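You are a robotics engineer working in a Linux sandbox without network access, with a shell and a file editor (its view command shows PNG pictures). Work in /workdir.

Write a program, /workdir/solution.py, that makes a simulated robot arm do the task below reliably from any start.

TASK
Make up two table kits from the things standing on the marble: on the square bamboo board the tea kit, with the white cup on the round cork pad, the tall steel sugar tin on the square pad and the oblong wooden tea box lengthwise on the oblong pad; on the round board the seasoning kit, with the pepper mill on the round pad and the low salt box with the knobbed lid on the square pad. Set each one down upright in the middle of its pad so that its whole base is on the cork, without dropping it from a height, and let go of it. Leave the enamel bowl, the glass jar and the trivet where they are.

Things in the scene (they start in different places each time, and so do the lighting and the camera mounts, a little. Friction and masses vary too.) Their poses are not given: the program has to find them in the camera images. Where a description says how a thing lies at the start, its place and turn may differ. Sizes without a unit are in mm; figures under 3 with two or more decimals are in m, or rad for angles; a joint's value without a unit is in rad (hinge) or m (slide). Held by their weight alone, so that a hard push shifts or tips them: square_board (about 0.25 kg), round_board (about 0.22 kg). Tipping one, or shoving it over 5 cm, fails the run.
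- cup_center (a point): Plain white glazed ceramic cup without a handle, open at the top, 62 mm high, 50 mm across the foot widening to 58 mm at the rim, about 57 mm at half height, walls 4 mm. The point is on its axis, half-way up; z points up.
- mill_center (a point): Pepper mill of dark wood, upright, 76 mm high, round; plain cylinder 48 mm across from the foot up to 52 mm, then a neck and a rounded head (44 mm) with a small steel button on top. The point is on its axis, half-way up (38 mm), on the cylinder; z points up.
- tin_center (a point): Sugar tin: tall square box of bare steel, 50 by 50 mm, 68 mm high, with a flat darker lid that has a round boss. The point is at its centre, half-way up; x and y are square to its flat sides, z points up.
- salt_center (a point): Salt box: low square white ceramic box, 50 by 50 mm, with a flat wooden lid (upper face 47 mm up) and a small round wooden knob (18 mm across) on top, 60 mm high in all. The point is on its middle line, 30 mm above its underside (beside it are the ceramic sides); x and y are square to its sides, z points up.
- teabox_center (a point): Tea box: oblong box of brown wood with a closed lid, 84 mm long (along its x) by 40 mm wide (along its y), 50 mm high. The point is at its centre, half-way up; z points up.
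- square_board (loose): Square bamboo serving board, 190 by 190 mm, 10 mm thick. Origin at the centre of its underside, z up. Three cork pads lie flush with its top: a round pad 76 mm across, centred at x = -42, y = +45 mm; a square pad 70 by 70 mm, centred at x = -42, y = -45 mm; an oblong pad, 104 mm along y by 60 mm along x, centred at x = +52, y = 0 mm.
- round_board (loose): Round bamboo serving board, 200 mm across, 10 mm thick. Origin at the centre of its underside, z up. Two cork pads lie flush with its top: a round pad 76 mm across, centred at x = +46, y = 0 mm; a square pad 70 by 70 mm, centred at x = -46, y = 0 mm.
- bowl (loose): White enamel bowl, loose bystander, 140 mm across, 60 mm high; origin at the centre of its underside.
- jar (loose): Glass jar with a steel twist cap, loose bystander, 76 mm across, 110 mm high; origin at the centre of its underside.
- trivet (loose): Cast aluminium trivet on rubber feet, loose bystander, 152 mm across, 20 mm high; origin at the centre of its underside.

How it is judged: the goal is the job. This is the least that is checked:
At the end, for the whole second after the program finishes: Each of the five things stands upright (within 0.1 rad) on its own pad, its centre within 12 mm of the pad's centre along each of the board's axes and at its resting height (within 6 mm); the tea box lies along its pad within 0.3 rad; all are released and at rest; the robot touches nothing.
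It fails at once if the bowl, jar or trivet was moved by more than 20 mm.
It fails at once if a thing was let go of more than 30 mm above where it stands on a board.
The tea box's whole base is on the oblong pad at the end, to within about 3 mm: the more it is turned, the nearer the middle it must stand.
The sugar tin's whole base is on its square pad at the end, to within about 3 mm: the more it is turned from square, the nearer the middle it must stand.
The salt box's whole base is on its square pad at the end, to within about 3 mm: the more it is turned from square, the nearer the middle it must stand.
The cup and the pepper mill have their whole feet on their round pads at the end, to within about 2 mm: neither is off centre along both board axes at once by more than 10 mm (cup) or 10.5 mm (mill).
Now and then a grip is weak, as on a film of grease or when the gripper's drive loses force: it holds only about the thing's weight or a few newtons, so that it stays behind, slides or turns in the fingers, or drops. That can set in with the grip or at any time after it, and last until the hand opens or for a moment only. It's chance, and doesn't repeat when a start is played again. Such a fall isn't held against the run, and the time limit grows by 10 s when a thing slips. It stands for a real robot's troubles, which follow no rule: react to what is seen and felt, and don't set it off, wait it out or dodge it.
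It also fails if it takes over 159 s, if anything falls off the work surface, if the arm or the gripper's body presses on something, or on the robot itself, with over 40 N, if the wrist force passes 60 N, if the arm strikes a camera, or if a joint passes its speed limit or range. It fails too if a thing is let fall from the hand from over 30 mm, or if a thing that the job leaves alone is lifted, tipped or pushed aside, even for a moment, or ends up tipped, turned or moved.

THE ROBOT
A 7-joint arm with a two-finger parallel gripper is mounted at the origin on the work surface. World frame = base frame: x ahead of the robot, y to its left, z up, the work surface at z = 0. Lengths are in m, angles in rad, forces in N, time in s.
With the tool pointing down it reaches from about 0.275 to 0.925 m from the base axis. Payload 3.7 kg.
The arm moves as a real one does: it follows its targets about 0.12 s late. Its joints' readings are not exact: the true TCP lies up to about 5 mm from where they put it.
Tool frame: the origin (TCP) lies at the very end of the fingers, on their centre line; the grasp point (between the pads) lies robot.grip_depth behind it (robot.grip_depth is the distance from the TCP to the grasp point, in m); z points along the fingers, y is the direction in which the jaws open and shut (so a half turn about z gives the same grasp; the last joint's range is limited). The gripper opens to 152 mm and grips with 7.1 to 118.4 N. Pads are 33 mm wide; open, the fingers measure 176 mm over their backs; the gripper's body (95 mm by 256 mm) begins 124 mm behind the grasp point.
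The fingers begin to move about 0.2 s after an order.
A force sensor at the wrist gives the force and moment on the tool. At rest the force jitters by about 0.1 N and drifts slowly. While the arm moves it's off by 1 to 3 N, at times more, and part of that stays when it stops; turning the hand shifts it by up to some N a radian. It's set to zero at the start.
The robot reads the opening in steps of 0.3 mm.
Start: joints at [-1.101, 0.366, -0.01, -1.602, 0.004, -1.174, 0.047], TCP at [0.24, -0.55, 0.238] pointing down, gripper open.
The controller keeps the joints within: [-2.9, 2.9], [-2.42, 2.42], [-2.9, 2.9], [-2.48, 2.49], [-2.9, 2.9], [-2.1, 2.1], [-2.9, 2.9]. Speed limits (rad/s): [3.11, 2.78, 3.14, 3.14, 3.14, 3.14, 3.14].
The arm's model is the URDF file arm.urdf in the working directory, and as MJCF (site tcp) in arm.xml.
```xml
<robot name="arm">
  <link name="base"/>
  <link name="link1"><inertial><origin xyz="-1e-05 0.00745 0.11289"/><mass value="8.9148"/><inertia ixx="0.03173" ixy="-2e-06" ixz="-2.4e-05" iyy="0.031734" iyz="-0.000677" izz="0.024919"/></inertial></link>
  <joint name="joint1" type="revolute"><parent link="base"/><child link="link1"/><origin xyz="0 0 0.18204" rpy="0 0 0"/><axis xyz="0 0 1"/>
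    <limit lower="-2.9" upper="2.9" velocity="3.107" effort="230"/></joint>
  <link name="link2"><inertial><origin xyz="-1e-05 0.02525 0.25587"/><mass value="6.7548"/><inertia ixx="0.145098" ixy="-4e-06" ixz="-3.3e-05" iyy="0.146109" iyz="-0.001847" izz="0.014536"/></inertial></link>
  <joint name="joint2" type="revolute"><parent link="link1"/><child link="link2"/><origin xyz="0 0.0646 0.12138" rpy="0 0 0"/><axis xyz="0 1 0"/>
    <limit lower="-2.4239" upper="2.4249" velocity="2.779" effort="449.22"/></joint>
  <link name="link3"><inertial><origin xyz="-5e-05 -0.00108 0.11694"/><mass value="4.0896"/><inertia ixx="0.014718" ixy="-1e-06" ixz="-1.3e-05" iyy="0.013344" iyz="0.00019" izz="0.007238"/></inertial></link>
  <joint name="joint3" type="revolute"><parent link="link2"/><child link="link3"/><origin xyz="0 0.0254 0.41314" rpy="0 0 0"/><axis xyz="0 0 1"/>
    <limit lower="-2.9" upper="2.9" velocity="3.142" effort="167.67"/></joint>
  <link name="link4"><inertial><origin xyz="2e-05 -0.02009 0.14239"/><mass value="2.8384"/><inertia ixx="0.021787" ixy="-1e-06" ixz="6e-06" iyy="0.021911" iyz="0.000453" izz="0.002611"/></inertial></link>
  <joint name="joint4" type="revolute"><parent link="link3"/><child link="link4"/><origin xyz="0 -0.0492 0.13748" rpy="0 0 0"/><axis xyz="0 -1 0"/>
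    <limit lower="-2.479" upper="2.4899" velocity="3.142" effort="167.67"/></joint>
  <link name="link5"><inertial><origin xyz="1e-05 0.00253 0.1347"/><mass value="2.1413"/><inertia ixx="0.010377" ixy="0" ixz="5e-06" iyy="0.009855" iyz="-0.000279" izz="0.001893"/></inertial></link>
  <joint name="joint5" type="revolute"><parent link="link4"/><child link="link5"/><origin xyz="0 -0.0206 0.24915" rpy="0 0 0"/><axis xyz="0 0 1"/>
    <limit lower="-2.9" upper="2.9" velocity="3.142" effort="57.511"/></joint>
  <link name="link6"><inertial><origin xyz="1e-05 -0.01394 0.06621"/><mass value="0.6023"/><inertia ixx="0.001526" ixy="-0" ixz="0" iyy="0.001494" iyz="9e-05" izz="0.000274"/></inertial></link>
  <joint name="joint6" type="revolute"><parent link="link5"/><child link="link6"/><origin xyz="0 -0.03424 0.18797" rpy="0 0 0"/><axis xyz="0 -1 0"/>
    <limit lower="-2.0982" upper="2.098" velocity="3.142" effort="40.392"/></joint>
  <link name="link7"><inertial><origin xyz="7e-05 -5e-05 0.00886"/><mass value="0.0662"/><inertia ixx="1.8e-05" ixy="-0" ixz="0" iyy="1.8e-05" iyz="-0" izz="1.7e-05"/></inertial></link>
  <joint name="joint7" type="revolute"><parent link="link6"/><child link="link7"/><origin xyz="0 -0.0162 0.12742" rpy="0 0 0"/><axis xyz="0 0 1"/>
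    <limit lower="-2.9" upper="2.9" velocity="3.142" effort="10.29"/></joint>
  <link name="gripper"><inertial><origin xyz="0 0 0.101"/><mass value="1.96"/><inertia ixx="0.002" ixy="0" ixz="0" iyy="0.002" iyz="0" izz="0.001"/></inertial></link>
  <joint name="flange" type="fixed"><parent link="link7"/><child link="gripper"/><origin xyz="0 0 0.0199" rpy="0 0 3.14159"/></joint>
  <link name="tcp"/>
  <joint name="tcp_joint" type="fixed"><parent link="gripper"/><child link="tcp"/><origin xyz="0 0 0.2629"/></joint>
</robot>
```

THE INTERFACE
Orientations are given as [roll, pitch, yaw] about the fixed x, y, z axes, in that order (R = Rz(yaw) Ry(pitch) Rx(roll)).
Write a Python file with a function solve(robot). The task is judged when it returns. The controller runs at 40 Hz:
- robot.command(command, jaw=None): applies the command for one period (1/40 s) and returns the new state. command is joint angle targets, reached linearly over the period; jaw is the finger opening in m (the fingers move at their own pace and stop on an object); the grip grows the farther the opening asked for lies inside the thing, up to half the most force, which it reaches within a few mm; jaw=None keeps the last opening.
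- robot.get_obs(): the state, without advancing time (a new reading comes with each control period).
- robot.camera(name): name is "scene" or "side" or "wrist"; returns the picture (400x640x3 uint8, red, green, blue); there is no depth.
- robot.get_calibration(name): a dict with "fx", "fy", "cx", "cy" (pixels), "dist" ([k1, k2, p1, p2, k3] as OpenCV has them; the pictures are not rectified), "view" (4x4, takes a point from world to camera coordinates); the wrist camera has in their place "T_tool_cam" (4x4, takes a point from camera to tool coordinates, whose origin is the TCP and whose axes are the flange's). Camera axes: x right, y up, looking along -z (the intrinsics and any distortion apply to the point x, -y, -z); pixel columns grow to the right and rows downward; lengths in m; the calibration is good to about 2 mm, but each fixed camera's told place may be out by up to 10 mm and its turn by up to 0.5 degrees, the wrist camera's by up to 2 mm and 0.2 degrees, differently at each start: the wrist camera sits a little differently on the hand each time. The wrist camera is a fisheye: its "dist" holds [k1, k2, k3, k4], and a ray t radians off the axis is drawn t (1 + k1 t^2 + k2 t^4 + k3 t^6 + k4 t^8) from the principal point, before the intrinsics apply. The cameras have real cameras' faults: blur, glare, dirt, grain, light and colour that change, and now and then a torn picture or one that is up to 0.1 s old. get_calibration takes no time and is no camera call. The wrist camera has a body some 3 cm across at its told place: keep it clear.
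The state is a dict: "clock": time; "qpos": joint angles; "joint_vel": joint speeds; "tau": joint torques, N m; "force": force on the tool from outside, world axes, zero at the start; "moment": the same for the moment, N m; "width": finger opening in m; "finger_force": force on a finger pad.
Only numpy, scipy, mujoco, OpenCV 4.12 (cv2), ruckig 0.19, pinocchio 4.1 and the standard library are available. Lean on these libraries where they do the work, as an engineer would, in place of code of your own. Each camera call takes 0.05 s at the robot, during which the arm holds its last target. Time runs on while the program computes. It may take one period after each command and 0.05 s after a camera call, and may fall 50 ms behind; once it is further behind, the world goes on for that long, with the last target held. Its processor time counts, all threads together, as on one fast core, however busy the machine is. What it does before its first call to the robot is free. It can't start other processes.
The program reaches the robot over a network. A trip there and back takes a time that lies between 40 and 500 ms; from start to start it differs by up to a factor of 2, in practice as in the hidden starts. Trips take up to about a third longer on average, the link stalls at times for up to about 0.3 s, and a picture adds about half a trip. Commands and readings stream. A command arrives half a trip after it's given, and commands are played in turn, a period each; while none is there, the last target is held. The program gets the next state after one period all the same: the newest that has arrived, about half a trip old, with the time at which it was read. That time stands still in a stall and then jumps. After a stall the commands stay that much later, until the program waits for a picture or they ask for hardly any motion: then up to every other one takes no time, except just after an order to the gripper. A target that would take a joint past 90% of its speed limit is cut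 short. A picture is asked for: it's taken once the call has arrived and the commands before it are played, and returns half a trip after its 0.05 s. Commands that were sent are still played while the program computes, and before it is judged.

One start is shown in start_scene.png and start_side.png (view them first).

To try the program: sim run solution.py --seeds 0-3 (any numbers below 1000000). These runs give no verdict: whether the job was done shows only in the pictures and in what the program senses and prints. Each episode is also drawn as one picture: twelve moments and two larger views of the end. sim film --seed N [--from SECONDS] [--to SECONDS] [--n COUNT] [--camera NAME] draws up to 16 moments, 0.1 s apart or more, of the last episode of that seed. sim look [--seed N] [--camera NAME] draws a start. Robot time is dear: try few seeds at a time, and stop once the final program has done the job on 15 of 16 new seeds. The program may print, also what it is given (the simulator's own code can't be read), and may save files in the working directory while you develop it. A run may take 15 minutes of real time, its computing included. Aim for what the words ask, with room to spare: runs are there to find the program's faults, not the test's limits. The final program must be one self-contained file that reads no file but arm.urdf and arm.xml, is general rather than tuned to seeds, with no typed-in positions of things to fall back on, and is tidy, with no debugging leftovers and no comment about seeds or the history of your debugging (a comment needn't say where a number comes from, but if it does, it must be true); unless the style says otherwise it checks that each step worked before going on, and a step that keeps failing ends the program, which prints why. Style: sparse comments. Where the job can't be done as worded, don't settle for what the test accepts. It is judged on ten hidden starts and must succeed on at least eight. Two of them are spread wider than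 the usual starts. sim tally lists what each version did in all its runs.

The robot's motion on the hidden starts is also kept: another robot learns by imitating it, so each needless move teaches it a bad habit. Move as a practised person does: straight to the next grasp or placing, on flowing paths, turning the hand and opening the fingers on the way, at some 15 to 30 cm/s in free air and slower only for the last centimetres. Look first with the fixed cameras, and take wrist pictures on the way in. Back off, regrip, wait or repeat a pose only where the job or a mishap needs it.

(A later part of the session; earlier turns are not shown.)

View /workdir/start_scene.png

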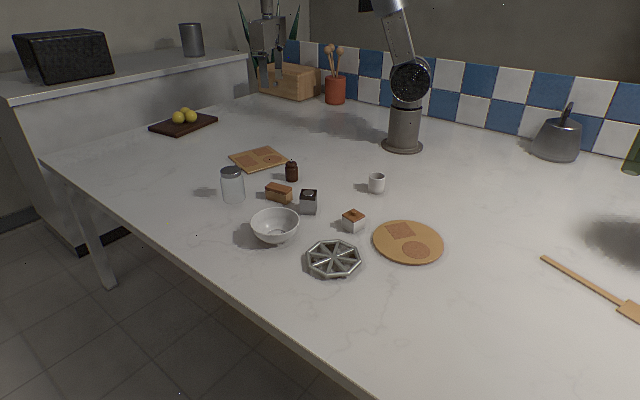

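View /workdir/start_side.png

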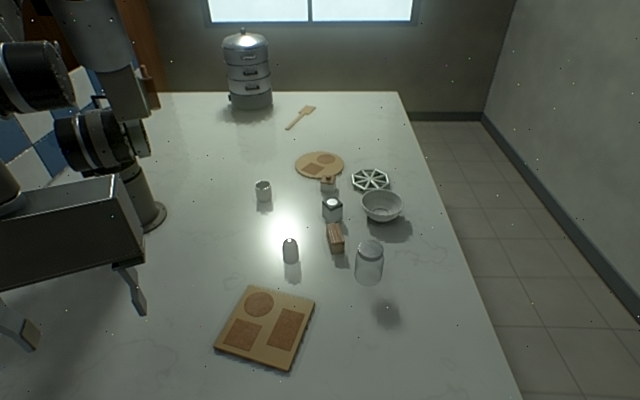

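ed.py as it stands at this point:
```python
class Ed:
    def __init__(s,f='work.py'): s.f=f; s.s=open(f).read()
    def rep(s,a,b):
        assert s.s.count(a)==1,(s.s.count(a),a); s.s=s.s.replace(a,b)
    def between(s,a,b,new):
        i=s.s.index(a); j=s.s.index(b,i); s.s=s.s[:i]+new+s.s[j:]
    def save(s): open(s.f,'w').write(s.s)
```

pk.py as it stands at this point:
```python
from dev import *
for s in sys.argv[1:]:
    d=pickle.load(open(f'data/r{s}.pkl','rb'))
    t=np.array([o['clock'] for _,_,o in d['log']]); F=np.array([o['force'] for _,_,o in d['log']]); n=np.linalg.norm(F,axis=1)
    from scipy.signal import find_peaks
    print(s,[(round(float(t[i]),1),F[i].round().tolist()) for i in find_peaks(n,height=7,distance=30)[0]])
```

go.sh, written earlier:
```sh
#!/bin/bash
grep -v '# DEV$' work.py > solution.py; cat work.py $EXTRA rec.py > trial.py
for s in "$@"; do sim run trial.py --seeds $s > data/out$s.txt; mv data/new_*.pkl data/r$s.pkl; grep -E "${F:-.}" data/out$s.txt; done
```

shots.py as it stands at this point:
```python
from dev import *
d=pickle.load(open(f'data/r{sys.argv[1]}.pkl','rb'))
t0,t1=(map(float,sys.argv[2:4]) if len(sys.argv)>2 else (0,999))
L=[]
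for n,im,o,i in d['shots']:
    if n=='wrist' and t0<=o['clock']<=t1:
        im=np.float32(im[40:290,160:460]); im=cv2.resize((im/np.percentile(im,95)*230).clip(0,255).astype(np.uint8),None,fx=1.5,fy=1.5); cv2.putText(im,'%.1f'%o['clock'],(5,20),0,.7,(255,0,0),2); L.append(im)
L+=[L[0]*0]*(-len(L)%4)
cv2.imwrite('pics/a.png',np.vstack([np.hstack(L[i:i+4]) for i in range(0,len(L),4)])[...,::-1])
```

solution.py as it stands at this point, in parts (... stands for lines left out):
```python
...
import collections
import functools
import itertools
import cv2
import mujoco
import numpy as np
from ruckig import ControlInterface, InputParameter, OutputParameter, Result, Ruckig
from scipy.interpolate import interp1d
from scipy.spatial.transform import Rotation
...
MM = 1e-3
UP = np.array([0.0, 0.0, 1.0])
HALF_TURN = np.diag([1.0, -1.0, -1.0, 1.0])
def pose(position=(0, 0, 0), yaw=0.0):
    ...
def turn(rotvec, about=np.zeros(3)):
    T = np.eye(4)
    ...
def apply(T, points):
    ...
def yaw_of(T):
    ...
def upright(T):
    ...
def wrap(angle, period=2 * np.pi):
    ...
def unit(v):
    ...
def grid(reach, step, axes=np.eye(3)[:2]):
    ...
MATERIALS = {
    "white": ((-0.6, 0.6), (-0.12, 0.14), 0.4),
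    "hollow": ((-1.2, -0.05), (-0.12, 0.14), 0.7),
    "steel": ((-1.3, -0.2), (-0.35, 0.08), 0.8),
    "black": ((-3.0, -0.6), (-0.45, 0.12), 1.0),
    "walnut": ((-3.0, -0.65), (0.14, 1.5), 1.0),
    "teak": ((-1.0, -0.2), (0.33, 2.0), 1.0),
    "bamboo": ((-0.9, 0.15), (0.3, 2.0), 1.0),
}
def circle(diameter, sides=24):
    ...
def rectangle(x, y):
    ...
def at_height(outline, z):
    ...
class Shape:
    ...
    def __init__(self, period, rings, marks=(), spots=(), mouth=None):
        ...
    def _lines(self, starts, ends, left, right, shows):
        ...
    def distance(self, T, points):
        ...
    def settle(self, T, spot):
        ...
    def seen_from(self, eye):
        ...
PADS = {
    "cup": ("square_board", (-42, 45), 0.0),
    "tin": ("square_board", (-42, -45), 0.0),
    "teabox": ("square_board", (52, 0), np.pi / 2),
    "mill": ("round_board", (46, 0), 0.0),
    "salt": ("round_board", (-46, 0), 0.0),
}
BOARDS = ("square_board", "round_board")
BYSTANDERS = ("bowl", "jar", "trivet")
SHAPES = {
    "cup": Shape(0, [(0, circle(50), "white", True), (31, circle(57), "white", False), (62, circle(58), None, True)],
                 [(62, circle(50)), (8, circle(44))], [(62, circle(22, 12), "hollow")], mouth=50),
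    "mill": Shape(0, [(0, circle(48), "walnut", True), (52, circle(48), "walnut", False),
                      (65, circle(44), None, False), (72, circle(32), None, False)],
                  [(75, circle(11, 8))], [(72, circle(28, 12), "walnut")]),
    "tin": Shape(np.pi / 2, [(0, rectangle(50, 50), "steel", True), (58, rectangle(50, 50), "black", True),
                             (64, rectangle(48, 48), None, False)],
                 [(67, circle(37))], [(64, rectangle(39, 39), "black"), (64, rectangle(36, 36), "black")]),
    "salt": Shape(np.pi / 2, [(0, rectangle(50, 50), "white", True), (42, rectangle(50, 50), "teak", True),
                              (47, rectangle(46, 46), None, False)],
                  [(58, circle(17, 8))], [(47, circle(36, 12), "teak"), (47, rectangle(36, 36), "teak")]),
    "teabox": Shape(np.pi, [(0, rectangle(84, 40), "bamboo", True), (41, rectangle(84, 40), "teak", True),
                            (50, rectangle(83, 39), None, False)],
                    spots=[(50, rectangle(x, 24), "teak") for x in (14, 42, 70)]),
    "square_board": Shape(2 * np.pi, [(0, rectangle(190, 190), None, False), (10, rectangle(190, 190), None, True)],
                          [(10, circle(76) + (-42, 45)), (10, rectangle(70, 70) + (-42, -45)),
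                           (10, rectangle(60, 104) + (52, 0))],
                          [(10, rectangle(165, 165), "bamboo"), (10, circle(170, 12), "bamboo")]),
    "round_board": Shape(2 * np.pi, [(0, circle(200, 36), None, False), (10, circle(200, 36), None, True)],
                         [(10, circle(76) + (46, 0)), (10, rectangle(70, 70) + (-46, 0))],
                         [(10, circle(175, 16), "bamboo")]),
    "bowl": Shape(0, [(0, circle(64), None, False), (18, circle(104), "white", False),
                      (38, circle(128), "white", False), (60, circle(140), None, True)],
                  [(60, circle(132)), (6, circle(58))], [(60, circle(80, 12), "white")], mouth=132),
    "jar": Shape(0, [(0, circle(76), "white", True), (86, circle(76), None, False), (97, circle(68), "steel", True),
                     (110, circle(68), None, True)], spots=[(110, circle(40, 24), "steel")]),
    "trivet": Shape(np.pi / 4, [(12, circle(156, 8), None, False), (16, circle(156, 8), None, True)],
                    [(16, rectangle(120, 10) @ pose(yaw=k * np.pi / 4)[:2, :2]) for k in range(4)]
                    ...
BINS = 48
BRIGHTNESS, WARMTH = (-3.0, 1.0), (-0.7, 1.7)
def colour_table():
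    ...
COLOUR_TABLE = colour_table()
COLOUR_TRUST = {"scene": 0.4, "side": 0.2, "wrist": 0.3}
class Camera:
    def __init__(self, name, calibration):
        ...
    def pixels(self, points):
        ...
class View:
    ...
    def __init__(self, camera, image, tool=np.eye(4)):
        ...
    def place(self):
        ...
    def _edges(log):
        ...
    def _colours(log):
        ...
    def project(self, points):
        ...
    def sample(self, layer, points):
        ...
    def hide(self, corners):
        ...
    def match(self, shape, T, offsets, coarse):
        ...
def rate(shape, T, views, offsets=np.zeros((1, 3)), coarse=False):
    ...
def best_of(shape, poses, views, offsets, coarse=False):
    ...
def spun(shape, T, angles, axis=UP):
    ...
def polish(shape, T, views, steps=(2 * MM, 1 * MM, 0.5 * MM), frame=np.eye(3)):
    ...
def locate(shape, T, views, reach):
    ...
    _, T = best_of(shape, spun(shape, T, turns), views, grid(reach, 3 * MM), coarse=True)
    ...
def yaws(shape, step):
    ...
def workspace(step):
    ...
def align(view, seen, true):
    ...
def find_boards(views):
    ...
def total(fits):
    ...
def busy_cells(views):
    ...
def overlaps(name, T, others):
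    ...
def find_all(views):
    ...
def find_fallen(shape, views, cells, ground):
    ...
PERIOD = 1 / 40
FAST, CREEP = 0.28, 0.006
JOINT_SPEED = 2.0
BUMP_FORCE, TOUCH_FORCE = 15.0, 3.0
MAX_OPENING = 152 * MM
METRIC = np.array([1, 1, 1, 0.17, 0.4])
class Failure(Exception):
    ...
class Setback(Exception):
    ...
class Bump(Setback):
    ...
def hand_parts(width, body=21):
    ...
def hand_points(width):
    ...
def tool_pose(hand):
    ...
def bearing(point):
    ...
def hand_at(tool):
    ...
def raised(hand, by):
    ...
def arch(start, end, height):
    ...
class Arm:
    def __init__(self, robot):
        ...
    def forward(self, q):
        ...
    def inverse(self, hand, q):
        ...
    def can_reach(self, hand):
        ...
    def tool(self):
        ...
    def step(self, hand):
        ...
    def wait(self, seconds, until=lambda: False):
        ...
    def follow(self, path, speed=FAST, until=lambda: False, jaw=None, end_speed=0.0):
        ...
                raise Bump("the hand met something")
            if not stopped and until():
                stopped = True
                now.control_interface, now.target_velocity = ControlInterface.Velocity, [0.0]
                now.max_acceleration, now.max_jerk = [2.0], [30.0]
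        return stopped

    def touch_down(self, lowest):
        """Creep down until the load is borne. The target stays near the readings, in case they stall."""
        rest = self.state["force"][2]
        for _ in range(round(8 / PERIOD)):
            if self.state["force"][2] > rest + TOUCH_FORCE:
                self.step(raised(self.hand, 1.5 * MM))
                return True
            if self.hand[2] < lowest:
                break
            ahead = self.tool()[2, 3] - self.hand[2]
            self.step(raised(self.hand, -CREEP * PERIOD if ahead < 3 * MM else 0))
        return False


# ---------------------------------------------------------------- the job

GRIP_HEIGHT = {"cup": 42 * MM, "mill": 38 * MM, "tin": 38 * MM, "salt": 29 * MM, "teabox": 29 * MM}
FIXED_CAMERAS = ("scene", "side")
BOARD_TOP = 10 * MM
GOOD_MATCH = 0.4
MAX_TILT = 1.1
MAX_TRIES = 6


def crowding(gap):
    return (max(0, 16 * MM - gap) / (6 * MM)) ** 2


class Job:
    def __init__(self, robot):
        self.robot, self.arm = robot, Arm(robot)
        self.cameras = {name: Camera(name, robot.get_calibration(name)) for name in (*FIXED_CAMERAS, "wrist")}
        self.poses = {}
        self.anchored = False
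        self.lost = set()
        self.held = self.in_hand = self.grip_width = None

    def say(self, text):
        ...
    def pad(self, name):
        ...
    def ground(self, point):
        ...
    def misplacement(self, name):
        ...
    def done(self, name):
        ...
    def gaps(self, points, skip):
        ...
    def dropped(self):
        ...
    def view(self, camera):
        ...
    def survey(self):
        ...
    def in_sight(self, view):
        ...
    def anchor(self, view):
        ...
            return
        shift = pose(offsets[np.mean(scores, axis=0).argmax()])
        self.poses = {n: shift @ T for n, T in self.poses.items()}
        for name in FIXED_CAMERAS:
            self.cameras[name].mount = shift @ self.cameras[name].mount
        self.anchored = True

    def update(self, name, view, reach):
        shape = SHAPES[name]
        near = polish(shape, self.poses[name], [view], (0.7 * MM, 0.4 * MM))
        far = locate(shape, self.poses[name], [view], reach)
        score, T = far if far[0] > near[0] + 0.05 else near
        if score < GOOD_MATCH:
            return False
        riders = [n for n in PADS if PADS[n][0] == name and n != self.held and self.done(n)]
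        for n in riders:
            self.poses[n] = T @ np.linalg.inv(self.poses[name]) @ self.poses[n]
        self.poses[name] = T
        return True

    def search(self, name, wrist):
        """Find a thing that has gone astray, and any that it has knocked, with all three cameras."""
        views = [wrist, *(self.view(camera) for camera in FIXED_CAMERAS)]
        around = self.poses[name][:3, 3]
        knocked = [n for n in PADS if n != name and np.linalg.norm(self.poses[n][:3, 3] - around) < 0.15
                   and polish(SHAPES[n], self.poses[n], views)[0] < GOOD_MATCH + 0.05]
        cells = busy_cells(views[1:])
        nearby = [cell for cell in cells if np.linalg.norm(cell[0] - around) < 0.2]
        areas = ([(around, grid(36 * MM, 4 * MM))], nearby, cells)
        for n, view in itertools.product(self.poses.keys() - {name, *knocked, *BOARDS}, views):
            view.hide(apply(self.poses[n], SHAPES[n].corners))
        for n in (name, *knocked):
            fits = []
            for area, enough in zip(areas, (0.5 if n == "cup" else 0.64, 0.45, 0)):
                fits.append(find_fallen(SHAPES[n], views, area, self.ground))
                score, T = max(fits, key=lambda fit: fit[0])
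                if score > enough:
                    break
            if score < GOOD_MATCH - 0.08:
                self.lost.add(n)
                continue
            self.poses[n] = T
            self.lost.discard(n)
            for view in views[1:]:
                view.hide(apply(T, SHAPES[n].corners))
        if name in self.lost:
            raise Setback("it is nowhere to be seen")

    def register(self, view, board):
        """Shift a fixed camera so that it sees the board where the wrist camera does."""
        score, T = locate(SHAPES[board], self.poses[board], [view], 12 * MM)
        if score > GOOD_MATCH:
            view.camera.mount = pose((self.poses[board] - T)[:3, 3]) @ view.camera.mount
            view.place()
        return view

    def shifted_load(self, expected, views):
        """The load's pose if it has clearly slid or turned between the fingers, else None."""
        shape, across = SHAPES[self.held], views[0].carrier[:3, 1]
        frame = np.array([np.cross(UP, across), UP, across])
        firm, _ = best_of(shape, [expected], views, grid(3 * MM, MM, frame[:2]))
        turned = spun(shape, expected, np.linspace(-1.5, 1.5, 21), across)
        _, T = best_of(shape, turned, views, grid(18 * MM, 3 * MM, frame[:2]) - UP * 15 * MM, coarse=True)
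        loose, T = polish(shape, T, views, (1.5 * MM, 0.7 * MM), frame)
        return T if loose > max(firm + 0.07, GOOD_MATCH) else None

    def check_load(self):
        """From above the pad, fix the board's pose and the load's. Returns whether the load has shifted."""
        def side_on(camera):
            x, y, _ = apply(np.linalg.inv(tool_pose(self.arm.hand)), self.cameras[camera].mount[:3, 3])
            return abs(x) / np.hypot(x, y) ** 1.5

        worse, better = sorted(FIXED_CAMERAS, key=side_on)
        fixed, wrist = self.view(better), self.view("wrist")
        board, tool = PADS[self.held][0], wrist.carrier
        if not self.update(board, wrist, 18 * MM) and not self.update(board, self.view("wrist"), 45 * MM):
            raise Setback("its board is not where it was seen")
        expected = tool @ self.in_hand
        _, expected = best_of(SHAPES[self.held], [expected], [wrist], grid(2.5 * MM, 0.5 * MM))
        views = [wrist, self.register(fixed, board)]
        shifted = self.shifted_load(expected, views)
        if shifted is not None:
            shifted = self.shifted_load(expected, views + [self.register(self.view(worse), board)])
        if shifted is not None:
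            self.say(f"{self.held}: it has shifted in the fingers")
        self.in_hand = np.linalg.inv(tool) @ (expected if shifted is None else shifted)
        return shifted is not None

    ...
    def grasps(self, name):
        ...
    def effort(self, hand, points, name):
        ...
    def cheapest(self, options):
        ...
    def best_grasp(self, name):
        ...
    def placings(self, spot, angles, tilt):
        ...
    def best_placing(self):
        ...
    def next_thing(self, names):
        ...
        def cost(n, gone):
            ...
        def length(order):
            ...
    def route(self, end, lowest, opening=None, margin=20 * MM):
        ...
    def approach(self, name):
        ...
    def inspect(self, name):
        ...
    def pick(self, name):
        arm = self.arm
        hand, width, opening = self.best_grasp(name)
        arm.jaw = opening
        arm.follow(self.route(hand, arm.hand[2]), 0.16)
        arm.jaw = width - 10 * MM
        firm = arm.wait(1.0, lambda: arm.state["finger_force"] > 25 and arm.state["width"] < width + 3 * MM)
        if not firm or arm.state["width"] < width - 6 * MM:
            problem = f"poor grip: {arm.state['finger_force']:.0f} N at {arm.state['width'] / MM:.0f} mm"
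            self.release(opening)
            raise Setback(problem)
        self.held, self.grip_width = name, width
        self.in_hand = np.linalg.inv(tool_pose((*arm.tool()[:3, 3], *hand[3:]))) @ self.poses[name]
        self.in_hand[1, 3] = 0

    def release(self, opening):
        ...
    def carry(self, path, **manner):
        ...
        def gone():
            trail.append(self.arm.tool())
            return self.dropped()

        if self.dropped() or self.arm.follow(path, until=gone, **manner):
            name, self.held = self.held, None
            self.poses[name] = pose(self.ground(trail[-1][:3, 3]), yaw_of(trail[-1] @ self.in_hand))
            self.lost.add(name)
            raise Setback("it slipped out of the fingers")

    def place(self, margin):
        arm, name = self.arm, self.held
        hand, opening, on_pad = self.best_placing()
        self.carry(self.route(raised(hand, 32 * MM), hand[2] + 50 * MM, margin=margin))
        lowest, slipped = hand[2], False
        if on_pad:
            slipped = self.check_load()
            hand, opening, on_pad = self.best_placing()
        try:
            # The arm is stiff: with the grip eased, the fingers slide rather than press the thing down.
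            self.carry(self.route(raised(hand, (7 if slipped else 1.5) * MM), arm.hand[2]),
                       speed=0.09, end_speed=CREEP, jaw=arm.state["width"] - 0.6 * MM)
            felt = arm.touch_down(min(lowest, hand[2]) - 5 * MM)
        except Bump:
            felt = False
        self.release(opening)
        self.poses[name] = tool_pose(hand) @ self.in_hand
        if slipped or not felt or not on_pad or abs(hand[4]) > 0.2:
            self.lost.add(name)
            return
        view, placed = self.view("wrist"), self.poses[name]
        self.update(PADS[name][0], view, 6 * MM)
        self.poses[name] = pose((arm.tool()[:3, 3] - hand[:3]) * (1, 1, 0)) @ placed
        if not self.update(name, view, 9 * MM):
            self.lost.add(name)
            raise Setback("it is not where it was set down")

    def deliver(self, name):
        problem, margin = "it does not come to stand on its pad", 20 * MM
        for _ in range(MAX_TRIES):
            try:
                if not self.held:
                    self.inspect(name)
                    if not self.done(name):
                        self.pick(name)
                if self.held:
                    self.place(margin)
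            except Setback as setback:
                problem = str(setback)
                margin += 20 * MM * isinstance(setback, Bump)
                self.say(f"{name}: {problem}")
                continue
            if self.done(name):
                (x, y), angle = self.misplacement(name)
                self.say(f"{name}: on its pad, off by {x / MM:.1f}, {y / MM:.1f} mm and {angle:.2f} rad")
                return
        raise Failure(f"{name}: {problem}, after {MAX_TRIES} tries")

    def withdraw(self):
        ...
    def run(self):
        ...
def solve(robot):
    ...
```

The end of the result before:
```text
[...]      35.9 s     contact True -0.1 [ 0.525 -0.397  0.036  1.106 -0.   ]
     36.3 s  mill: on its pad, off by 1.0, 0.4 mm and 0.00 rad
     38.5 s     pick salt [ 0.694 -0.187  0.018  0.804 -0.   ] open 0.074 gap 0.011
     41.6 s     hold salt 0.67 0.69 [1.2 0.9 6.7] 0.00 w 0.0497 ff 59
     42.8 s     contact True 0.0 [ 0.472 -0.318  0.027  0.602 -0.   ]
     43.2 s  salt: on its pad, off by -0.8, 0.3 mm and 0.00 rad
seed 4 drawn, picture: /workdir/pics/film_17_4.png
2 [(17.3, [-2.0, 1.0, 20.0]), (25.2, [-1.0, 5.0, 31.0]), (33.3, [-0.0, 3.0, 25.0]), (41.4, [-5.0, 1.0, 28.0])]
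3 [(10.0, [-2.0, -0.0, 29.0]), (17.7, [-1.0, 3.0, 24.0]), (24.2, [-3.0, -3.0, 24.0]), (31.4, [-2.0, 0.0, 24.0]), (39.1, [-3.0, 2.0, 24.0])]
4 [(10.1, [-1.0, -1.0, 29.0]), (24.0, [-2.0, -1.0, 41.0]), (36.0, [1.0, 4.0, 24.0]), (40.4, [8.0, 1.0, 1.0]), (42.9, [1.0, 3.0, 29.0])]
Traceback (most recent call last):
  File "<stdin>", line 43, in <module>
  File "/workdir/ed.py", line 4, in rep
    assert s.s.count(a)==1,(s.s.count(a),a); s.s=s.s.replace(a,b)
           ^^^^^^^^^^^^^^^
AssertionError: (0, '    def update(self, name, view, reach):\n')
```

```bash
cd /workdir; python3 - <<'E' || exit
from ed import Ed
e=Ed()
e.between("    def touch_down(","\n\n# ------",'''    def touch_down(self, lowest):
        """Creep down until the load is borne. The target stays near the readings, in case they stall."""
        rest = self.state["force"][2]
        for _ in range(round(8 / PERIOD)):
            height = self.tool()[2, 3]
            if self.state["force"][2] > rest + TOUCH_FORCE:
                self.step(raised(self.hand, 2 * MM))
                return
            if height < lowest:
                return
            self.step(raised(self.hand, -CREEP * PERIOD if height - self.hand[2] < 3 * MM else 0))
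        raise Setback("it does not come down")
''')
e.between("    def place(self, margin","    def deliver(",'''    def place(self, margin):
        arm, name = self.arm, self.held
        hand, opening, on_pad = self.best_placing()
        self.carry(self.route(raised(hand, 32 * MM), hand[2] + 50 * MM, margin=margin))
        planned = hand[2]
        if on_pad:
            self.check_load()
            hand, opening, on_pad = self.best_placing()
        sure = self.secure and on_pad and abs(hand[4]) < 0.2
        try:
            # The arm is stiff: with the grip eased, the fingers slide rather than press the thing down.
            self.carry(self.route(raised(hand, (1.5 if sure else 7) * MM), arm.hand[2]),
                       speed=0.09 if sure else 0.04, end_speed=CREEP, jaw=arm.state["width"] - 0.3 * MM)
            arm.touch_down(hand[2] + MM if sure else min(planned, hand[2]) - 6 * MM)
        except Bump:
            sure = False
        self.say(f"   contact {sure} {(arm.tool()[2, 3] - hand[2]) / MM:.1f} {hand.round(3)} ff {arm.state['finger_force']:.0f}")  # DEV
        self.release(opening)
        self.poses[name] = pose((arm.tool()[:3, 3] - hand[:3]) * (1, 1, 0)) @ tool_pose(hand) @ self.in_hand
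        self.lost.add(name)
        if sure:
            view = self.view("wrist")
            self.update(PADS[name][0], view, 6 * MM)
            if self.update(name, view, 12 * MM, inertia=0.18):
                self.lost.discard(name)

''')
e.rep("    def update(self, name, view, reach):\n",'''    def update(self, name, view, reach, inertia=0.05):
        """Refine a pose; a match farther off must beat the one close by. Returns whether the thing is there."""
''')
e.rep("near[0] + 0.05 else","near[0] + inertia else")
e.rep('''        self.held = self.in_hand = self.grip_width = None
''','''        self.held = self.in_hand = self.grip_width = None
        self.secure = True
''')
e.rep("self.held, self.grip_width = name, width","self.held, self.grip_width, self.secure = name, width, True")
e.rep('''            trail.append(self.arm.tool())
''','''            trail.append(self.arm.tool())
            if self.arm.jaw < self.arm.state["width"] - 3 * MM and self.arm.state["finger_force"] < FIRM_GRIP:
                self.secure = False
''')
e.rep('["finger_force"] > 25','["finger_force"] > FIRM_GRIP')
e.rep("GOOD_MATCH = 0.4\n","GOOD_MATCH = 0.4\nFIRM_GRIP = 25.0\n")
e.rep(" Returns whether the load has shifted.","")
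e.rep('''        if shifted is not None:
            shifted = self''','''        if shifted is not None or not self.secure:
            shifted = self''')
e.rep('''shifted in the fingers")
''','''shifted in the fingers")
            self.secure = False
''')
e.rep("        return shifted is not None\n","")
e.rep("max(firm + 0.07, GOOD_MATCH)","max(firm + (0.07 if self.secure else 0.04), GOOD_MATCH)")
e.between("    def search(self","    def register(",'''    def search(self, name, wrist):
        """Find a thing that has gone astray, and any that it has knocked, with all three cameras."""
        views = [wrist, *(self.view(camera) for camera in FIXED_CAMERAS)]
        around, cells = self.poses[name][:3, 3], busy_cells(views[1:])
        to_beat = {name: 0.33}
        for n, T in self.poses.items():
            if n in PADS and n != name and np.linalg.norm(T[:3, 3] - around) < 0.15:
                score = max(locate(SHAPES[n], T, some, 6 * MM)[0] for some in (views, views[1:]))
                if score < GOOD_MATCH:
                    to_beat[n] = max(GOOD_MATCH, score + 0.12)
        for n, view in itertools.product(self.poses.keys() - {*to_beat, *BOARDS}, views):
            view.hide(apply(self.poses[n], SHAPES[n].corners))
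        for n in to_beat:
            spot = self.ground(apply(self.poses[n], SHAPES[n].centre))
            nearby = [cell for cell in cells if np.linalg.norm(cell[0] - spot) < 0.2]
            stages = (([(spot, grid(36 * MM, 4 * MM))], 0.5 if n == "cup" else 0.62), (nearby, 0.45), (cells, 0))
            fits = []
            for area, enough in stages:
                fits.append(find_fallen(SHAPES[n], views, area, self.ground))
                score, T = max(fits, key=lambda fit: fit[0])
                if score > enough:
                    break
            self.say(f"   search {n} {[round(float(f[0]), 2) for f in fits]} {T[:3, 3].round(3)} {T[:3, 2].round(2)} {T[:3, 0].round(2)}")  # DEV
            if score > to_beat[n]:
                self.poses[n] = T
                self.lost.discard(n)
                for view in views:
                    view.hide(apply(T, SHAPES[n].corners))
            elif n == name:
                self.lost.add(name)
                raise Setback("it is nowhere to be seen")

''')
e.save()
E
cat > tip.py <<'E'


# dev only: lay each thing on its side on free marble, then forget how it lies
_place = Job.place
_tipped = {}
def _tip(self, margin):
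    name, arm = self.held, self.arm
    if name in _tipped or len(_tipped) >= 3 or name not in TIP:
        return _place(self, margin)
    _tipped[name] = 1
    spots, inside = workspace(0.03)
    spots = spots[inside & (abs(np.hypot(*spots[:, :2].T) - 0.53) < 0.1)]
    room = np.min(list(self.gaps(spots[:, None], name).values()), axis=0)
    t = arm.hand[4]
    for spot in spots[np.argsort(np.linalg.norm(spots - arm.hand[:3], axis=1) - 8 * room.clip(max=0.08))[:5]]:
        if best := self.cheapest(self.placings(spot, arm.hand[3] + np.arange(24) * np.pi / 12, t - np.copysign(np.pi / 2, t))):
            break
    hand, opening = best
    self.carry(self.route(raised(hand, 6 * MM), hand[2] + 70 * MM)); arm.wait(.2)
    self.release(opening)
    self.say(f"TIPPED: {name} {(tool_pose(hand) @ self.in_hand)[:3, 2].round(2)} at {spot.round(3)}")
    self.poses[name] = pose(spot + (0.02, 0.03, 0)); self.lost.add(name)
    arm.follow([arm.hand, raised(arm.hand, .07)])
    raise Setback("tipped")
Job.place = _tip
_grasps = Job.grasps
def _g(self, name):
    for hand, width in _grasps(self, name):
        if name in _tipped or name not in TIP: yield hand, width; continue
        for t in (-.8, .8):
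            yield hand_at(tool_pose((*(hand[:3] + UP * .0115), hand[3], t)) @ pose(UP * .0115)), width
Job.grasps = _g
E
echo 'TIP=("cup","tin","mill")' > tipa.py; echo 'TIP=("salt","teabox")' > tipb.py
export F='seed|peaks|:|hold|contact|pick|search|Error|line'; ./go.sh 5; python3 pk.py 5; EXTRA="tip.py tipa.py" ./go.sh 6;  python3 pk.py 6
```

```text
seed 5: ran (40.55 s, 1.51 s of it while the program computed)
  peaks (forces smoothed over 0.04 s; joint_speed as a share of its limit): {'wrist_N': 5.02, 'joint_speed': 0.26}
  printed:
      4.2 s     pick tin [ 0.628 -0.202  0.026 -0.608 -0.   ] open 0.074 gap 0.032
      7.8 s     hold tin 0.60 0.67 [-14.7   3.1   2.9] 0.46 w 0.0497 ff 59
      8.6 s     contact True 0.9 [ 0.48  -0.442  0.036 -0.212 -0.   ] ff 23
      9.1 s  tin: on its pad, off by 0.4, -1.5 mm and -0.02 rad
     11.8 s     pick teabox [ 0.596 -0.001  0.018 -0.652 -0.   ] open 0.064 gap 0.071
     15.9 s     hold teabox 0.62 0.63 [ 0.2  0.7 -2.1] 0.00 w 0.0399 ff 59
     16.7 s     contact True 0.8 [ 0.581 -0.418  0.027 -1.786 -0.   ] ff 15
     17.2 s  teabox: on its pad, off by -3.5, 0.1 mm and -0.02 rad
     19.3 s     pick salt [ 0.551 -0.142  0.018 -1.757 -0.   ] open 0.074 gap 0.093
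     23.6 s     hold salt 0.39 0.36 [ 0.4 -1.5  3.7] 0.00 w 0.0497 ff 59
     24.4 s     contact True 0.9 [ 0.447  0.343  0.027 -1.334 -0.   ] ff 24
     24.8 s  salt: on its pad, off by -1.8, 3.4 mm and -0.02 rad
     26.8 s     pick mill [ 0.461  0.122  0.026 -1.334 -0.   ] open 0.072 gap 0.056
     29.7 s     hold mill 0.39 0.43 [ 1.  -1.8  6.8] 0.05 w 0.0469 ff 59
     30.7 s     contact True 1.0 [ 0.469  0.251  0.036 -1.072 -0.   ] ff 28
     31.2 s  mill: on its pad, off by 1.9, -0.3 mm and 0.00 rad
     32.9 s     pick cup [ 0.607  0.147  0.031 -1.072 -0.   ] open 0.082 gap 0.041
     37.0 s     hold cup 0.55 0.54 [ 0.3 -0.6  2.2] 0.00 w 0.0572 ff 59
     37.9 s     contact True 1.0 [ 0.498 -0.353  0.04  -1.072 -0.   ] ff 32
     38.3 s  cup: on its pad, off by -1.2, -0.4 mm and 0.00 rad
seed 5 drawn, picture: /workdir/pics/film_18_5.png
5 []
seed 6: ran (90.75 s, 3.02 s of it while the program computed)
  peaks (forces smoothed over 0.04 s; joint_speed as a share of its limit): {'wrist_N': 17.99, 'joint_speed': 0.54}
  printed:
      4.7 s     pick mill [ 0.443 -0.012  0.03  -1.159  0.8  ] open 0.072 gap 0.050
     10.1 s  TIPPED: mill [0.11 0.99 0.  ] at [ 0.45 -0.03  0.  ]
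     10.9 s  mill: tipped
     13.4 s     search mill [0.67] [ 0.447 -0.069  0.024] [0.11 0.99 0.  ] [ 0.  0. -1.]
     15.5 s     pick mill [ 0.449 -0.034  0.019 -1.729 -0.8  ] open 0.072 gap 0.017
     20.7 s     hold mill 0.51 0.66 [  2.2  13.4 -11.4] 0.07 w 0.0469 ff 59
     20.8 s     hold mill 0.57 0.61 [ 0.8  5.  -2.3] 0.20 w 0.0469 ff 59
     22.5 s     contact False 5.2 [ 0.527 -0.327  0.04  -1.729  0.771] ff 29
     25.4 s     search mill [0.65] [ 0.529 -0.331  0.01 ] [0. 0. 1.] [1. 0. 0.]
     25.4 s     pick mill [ 0.534 -0.344  0.037 -1.729 -0.   ] open 0.072 gap 0.027
     28.1 s     hold mill 0.31 0.65 [ 1.9 11.8  8.2] 0.04 w 0.0469 ff 59
     28.2 s     hold mill 0.35 0.61 [ 2.4 14.8  3. ] 0.00 w 0.0469 ff 59
     28.2 s  mill: it has shifted in the fingers
     30.4 s     contact False 2.9 [ 0.526 -0.345  0.033 -1.729 -0.   ] ff 26
     32.4 s     search mill [0.71] [ 0.527 -0.33   0.01 ] [0. 0. 1.] [-1.  0.  0.]
     33.3 s  mill: on its pad, off by 0.1, -3.3 mm and 0.00 rad
     35.3 s     pick teabox [ 0.71  -0.093  0.018 -1.876 -0.   ] open 0.064 gap 0.038
     39.4 s     hold teabox 0.53 0.54 [ 0.5  4.4 -2.1] 0.90 w 0.0399 ff 59
     40.6 s     contact True 0.8 [ 0.636  0.374  0.027 -1.685 -0.   ] ff 16
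     41.0 s  teabox: on its pad, off by 3.3, -0.0 mm and -0.03 rad
     43.9 s     pick cup [ 0.483  0.09   0.034 -1.423 -0.8  ] open 0.082 gap 0.036
     48.9 s  TIPPED: cup [ 0.15 -0.99 -0.  ] at [0.48 0.09 0.  ]
     49.8 s  cup: tipped
     52.2 s     search cup [0.49, 0.49] [0.484 0.124 0.029] [ 0.12 -0.99  0.  ] [ 0. -0. -1.]
     54.7 s     pick cup [ 0.488  0.089  0.021 -1.45   0.8  ] open 0.082 gap 0.072
     59.8 s     hold cup 0.54 0.56 [-0.9  1.2  3.7] 0.07 w 0.0575 ff 59
     62.6 s     contact False -2.2 [ 0.552  0.427  0.043 -0.927 -0.771] ff 29
     65.5 s     search cup [0.55] [0.548 0.432 0.01 ] [0. 0. 1.] [1. 0. 0.]
     66.6 s  cup: on its pad, off by 0.3, 2.7 mm and 0.00 rad
     69.4 s     pick tin [ 0.692  0.057  0.03  -1.281 -0.8  ] open 0.074 gap 0.012
     74.5 s  TIPPED: tin [ 0.29 -0.96  0.  ] at [0.63 0.   0.  ]
     75.3 s  tin: tipped
     77.8 s     search tin [0.62] [0.62  0.037 0.025] [ 0.29 -0.96  0.  ] [ 0. -0. -1.]
     80.0 s     pick tin [ 0.629  0.008  0.019 -1.307  0.8  ] open 0.074 gap 0.056
     85.2 s  tin: its board is not where it was seen
     86.2 s  tin: its board is not where it was seen
     87.2 s  tin: its board is not where it was seen
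     88.2 s  tin: its board is not where it was seen
     89.3 s  tin: its board is not where it was seen
     89.3 s  stopping: tin: its board is not where it was seen, after 6 tries
seed 6 drawn, picture: /workdir/pics/film_19_6.png
6 [(22.5, [3.0, -2.0, 9.0]), (30.6, [-0.0, 1.0, 10.0]), (40.8, [-1.0, -0.0, 18.0])]
```

```bash
cd /workdir; sed -n '8,42p' data/out6.txt | grep -v route; grep -E '^ +85\.' data/out6.txt; python3 shots.py 6 13 34; cp pics/a.png pics/b.png; python3 shots.py 6 77 85.3; python3 -c "
import cv2,numpy as np; cv2.imwrite('pics/a.png',np.vstack([cv2.imread('pics/b.png'),cv2.imread('pics/a.png')]))"
```

View /workdir/pics/a.png

```text
     10.1 s  TIPPED: mill [0.11 0.99 0.  ] at [ 0.45 -0.03  0.  ]
     10.9 s  mill: tipped
     13.4 s     search mill [0.67] [ 0.447 -0.069  0.024] [0.11 0.99 0.  ] [ 0.  0. -1.]
     15.5 s     mill 0.77 0.76 [0.5 0.2]
     15.5 s     pick mill [ 0.449 -0.034  0.019 -1.729 -0.8  ] open 0.072 gap 0.017
     20.7 s     round_board 0.40 0.72 [ -2.5 -11. ]
     20.7 s     hold mill 0.51 0.66 [  2.2  13.4 -11.4] 0.07 w 0.0469 ff 59
     20.8 s     hold mill 0.57 0.61 [ 0.8  5.  -2.3] 0.20 w 0.0469 ff 59
     22.5 s     contact False 5.2 [ 0.527 -0.327  0.04  -1.729  0.771] ff 29
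     25.2 s     round_board 0.98 1.00 [1.  3.3]
     25.4 s     search mill [0.65] [ 0.529 -0.331  0.01 ] [0. 0. 1.] [1. 0. 0.]
     25.4 s     mill 0.16 0.45 [  5. -13.]
     25.4 s     pick mill [ 0.534 -0.344  0.037 -1.729 -0.   ] open 0.072 gap 0.027
     28.1 s     round_board 0.76 0.77 [0.  0.7]
     28.1 s     hold mill 0.31 0.65 [ 1.9 11.8  8.2] 0.04 w 0.0469 ff 59
     28.2 s     hold mill 0.35 0.61 [ 2.4 14.8  3. ] 0.00 w 0.0469 ff 59
     28.2 s  mill: it has shifted in the fingers
     30.4 s     contact False 2.9 [ 0.526 -0.345  0.033 -1.729 -0.   ] ff 26
     32.1 s     round_board 1.01 1.01 [ 0.  -0.3]
     32.4 s     search mill [0.71] [ 0.527 -0.33   0.01 ] [0. 0. 1.] [-1.  0.  0.]
     32.4 s     mill 0.07 0.23 [ 7. -4.]
     33.3 s     round_board 0.90 0.91 [ 0.3 -0.3]
     33.3 s     mill 0.74 0.72 [ 0.  -3.3]
     85.1 s     square_board 0.19 0.28 [5.5 5.5]
     85.2 s     square_board 0.22 0.27 [0.  1.4]
     85.2 s  tin: its board is not where it was seen
     85.2 s     route 0.089 0.089 short 0.000
```

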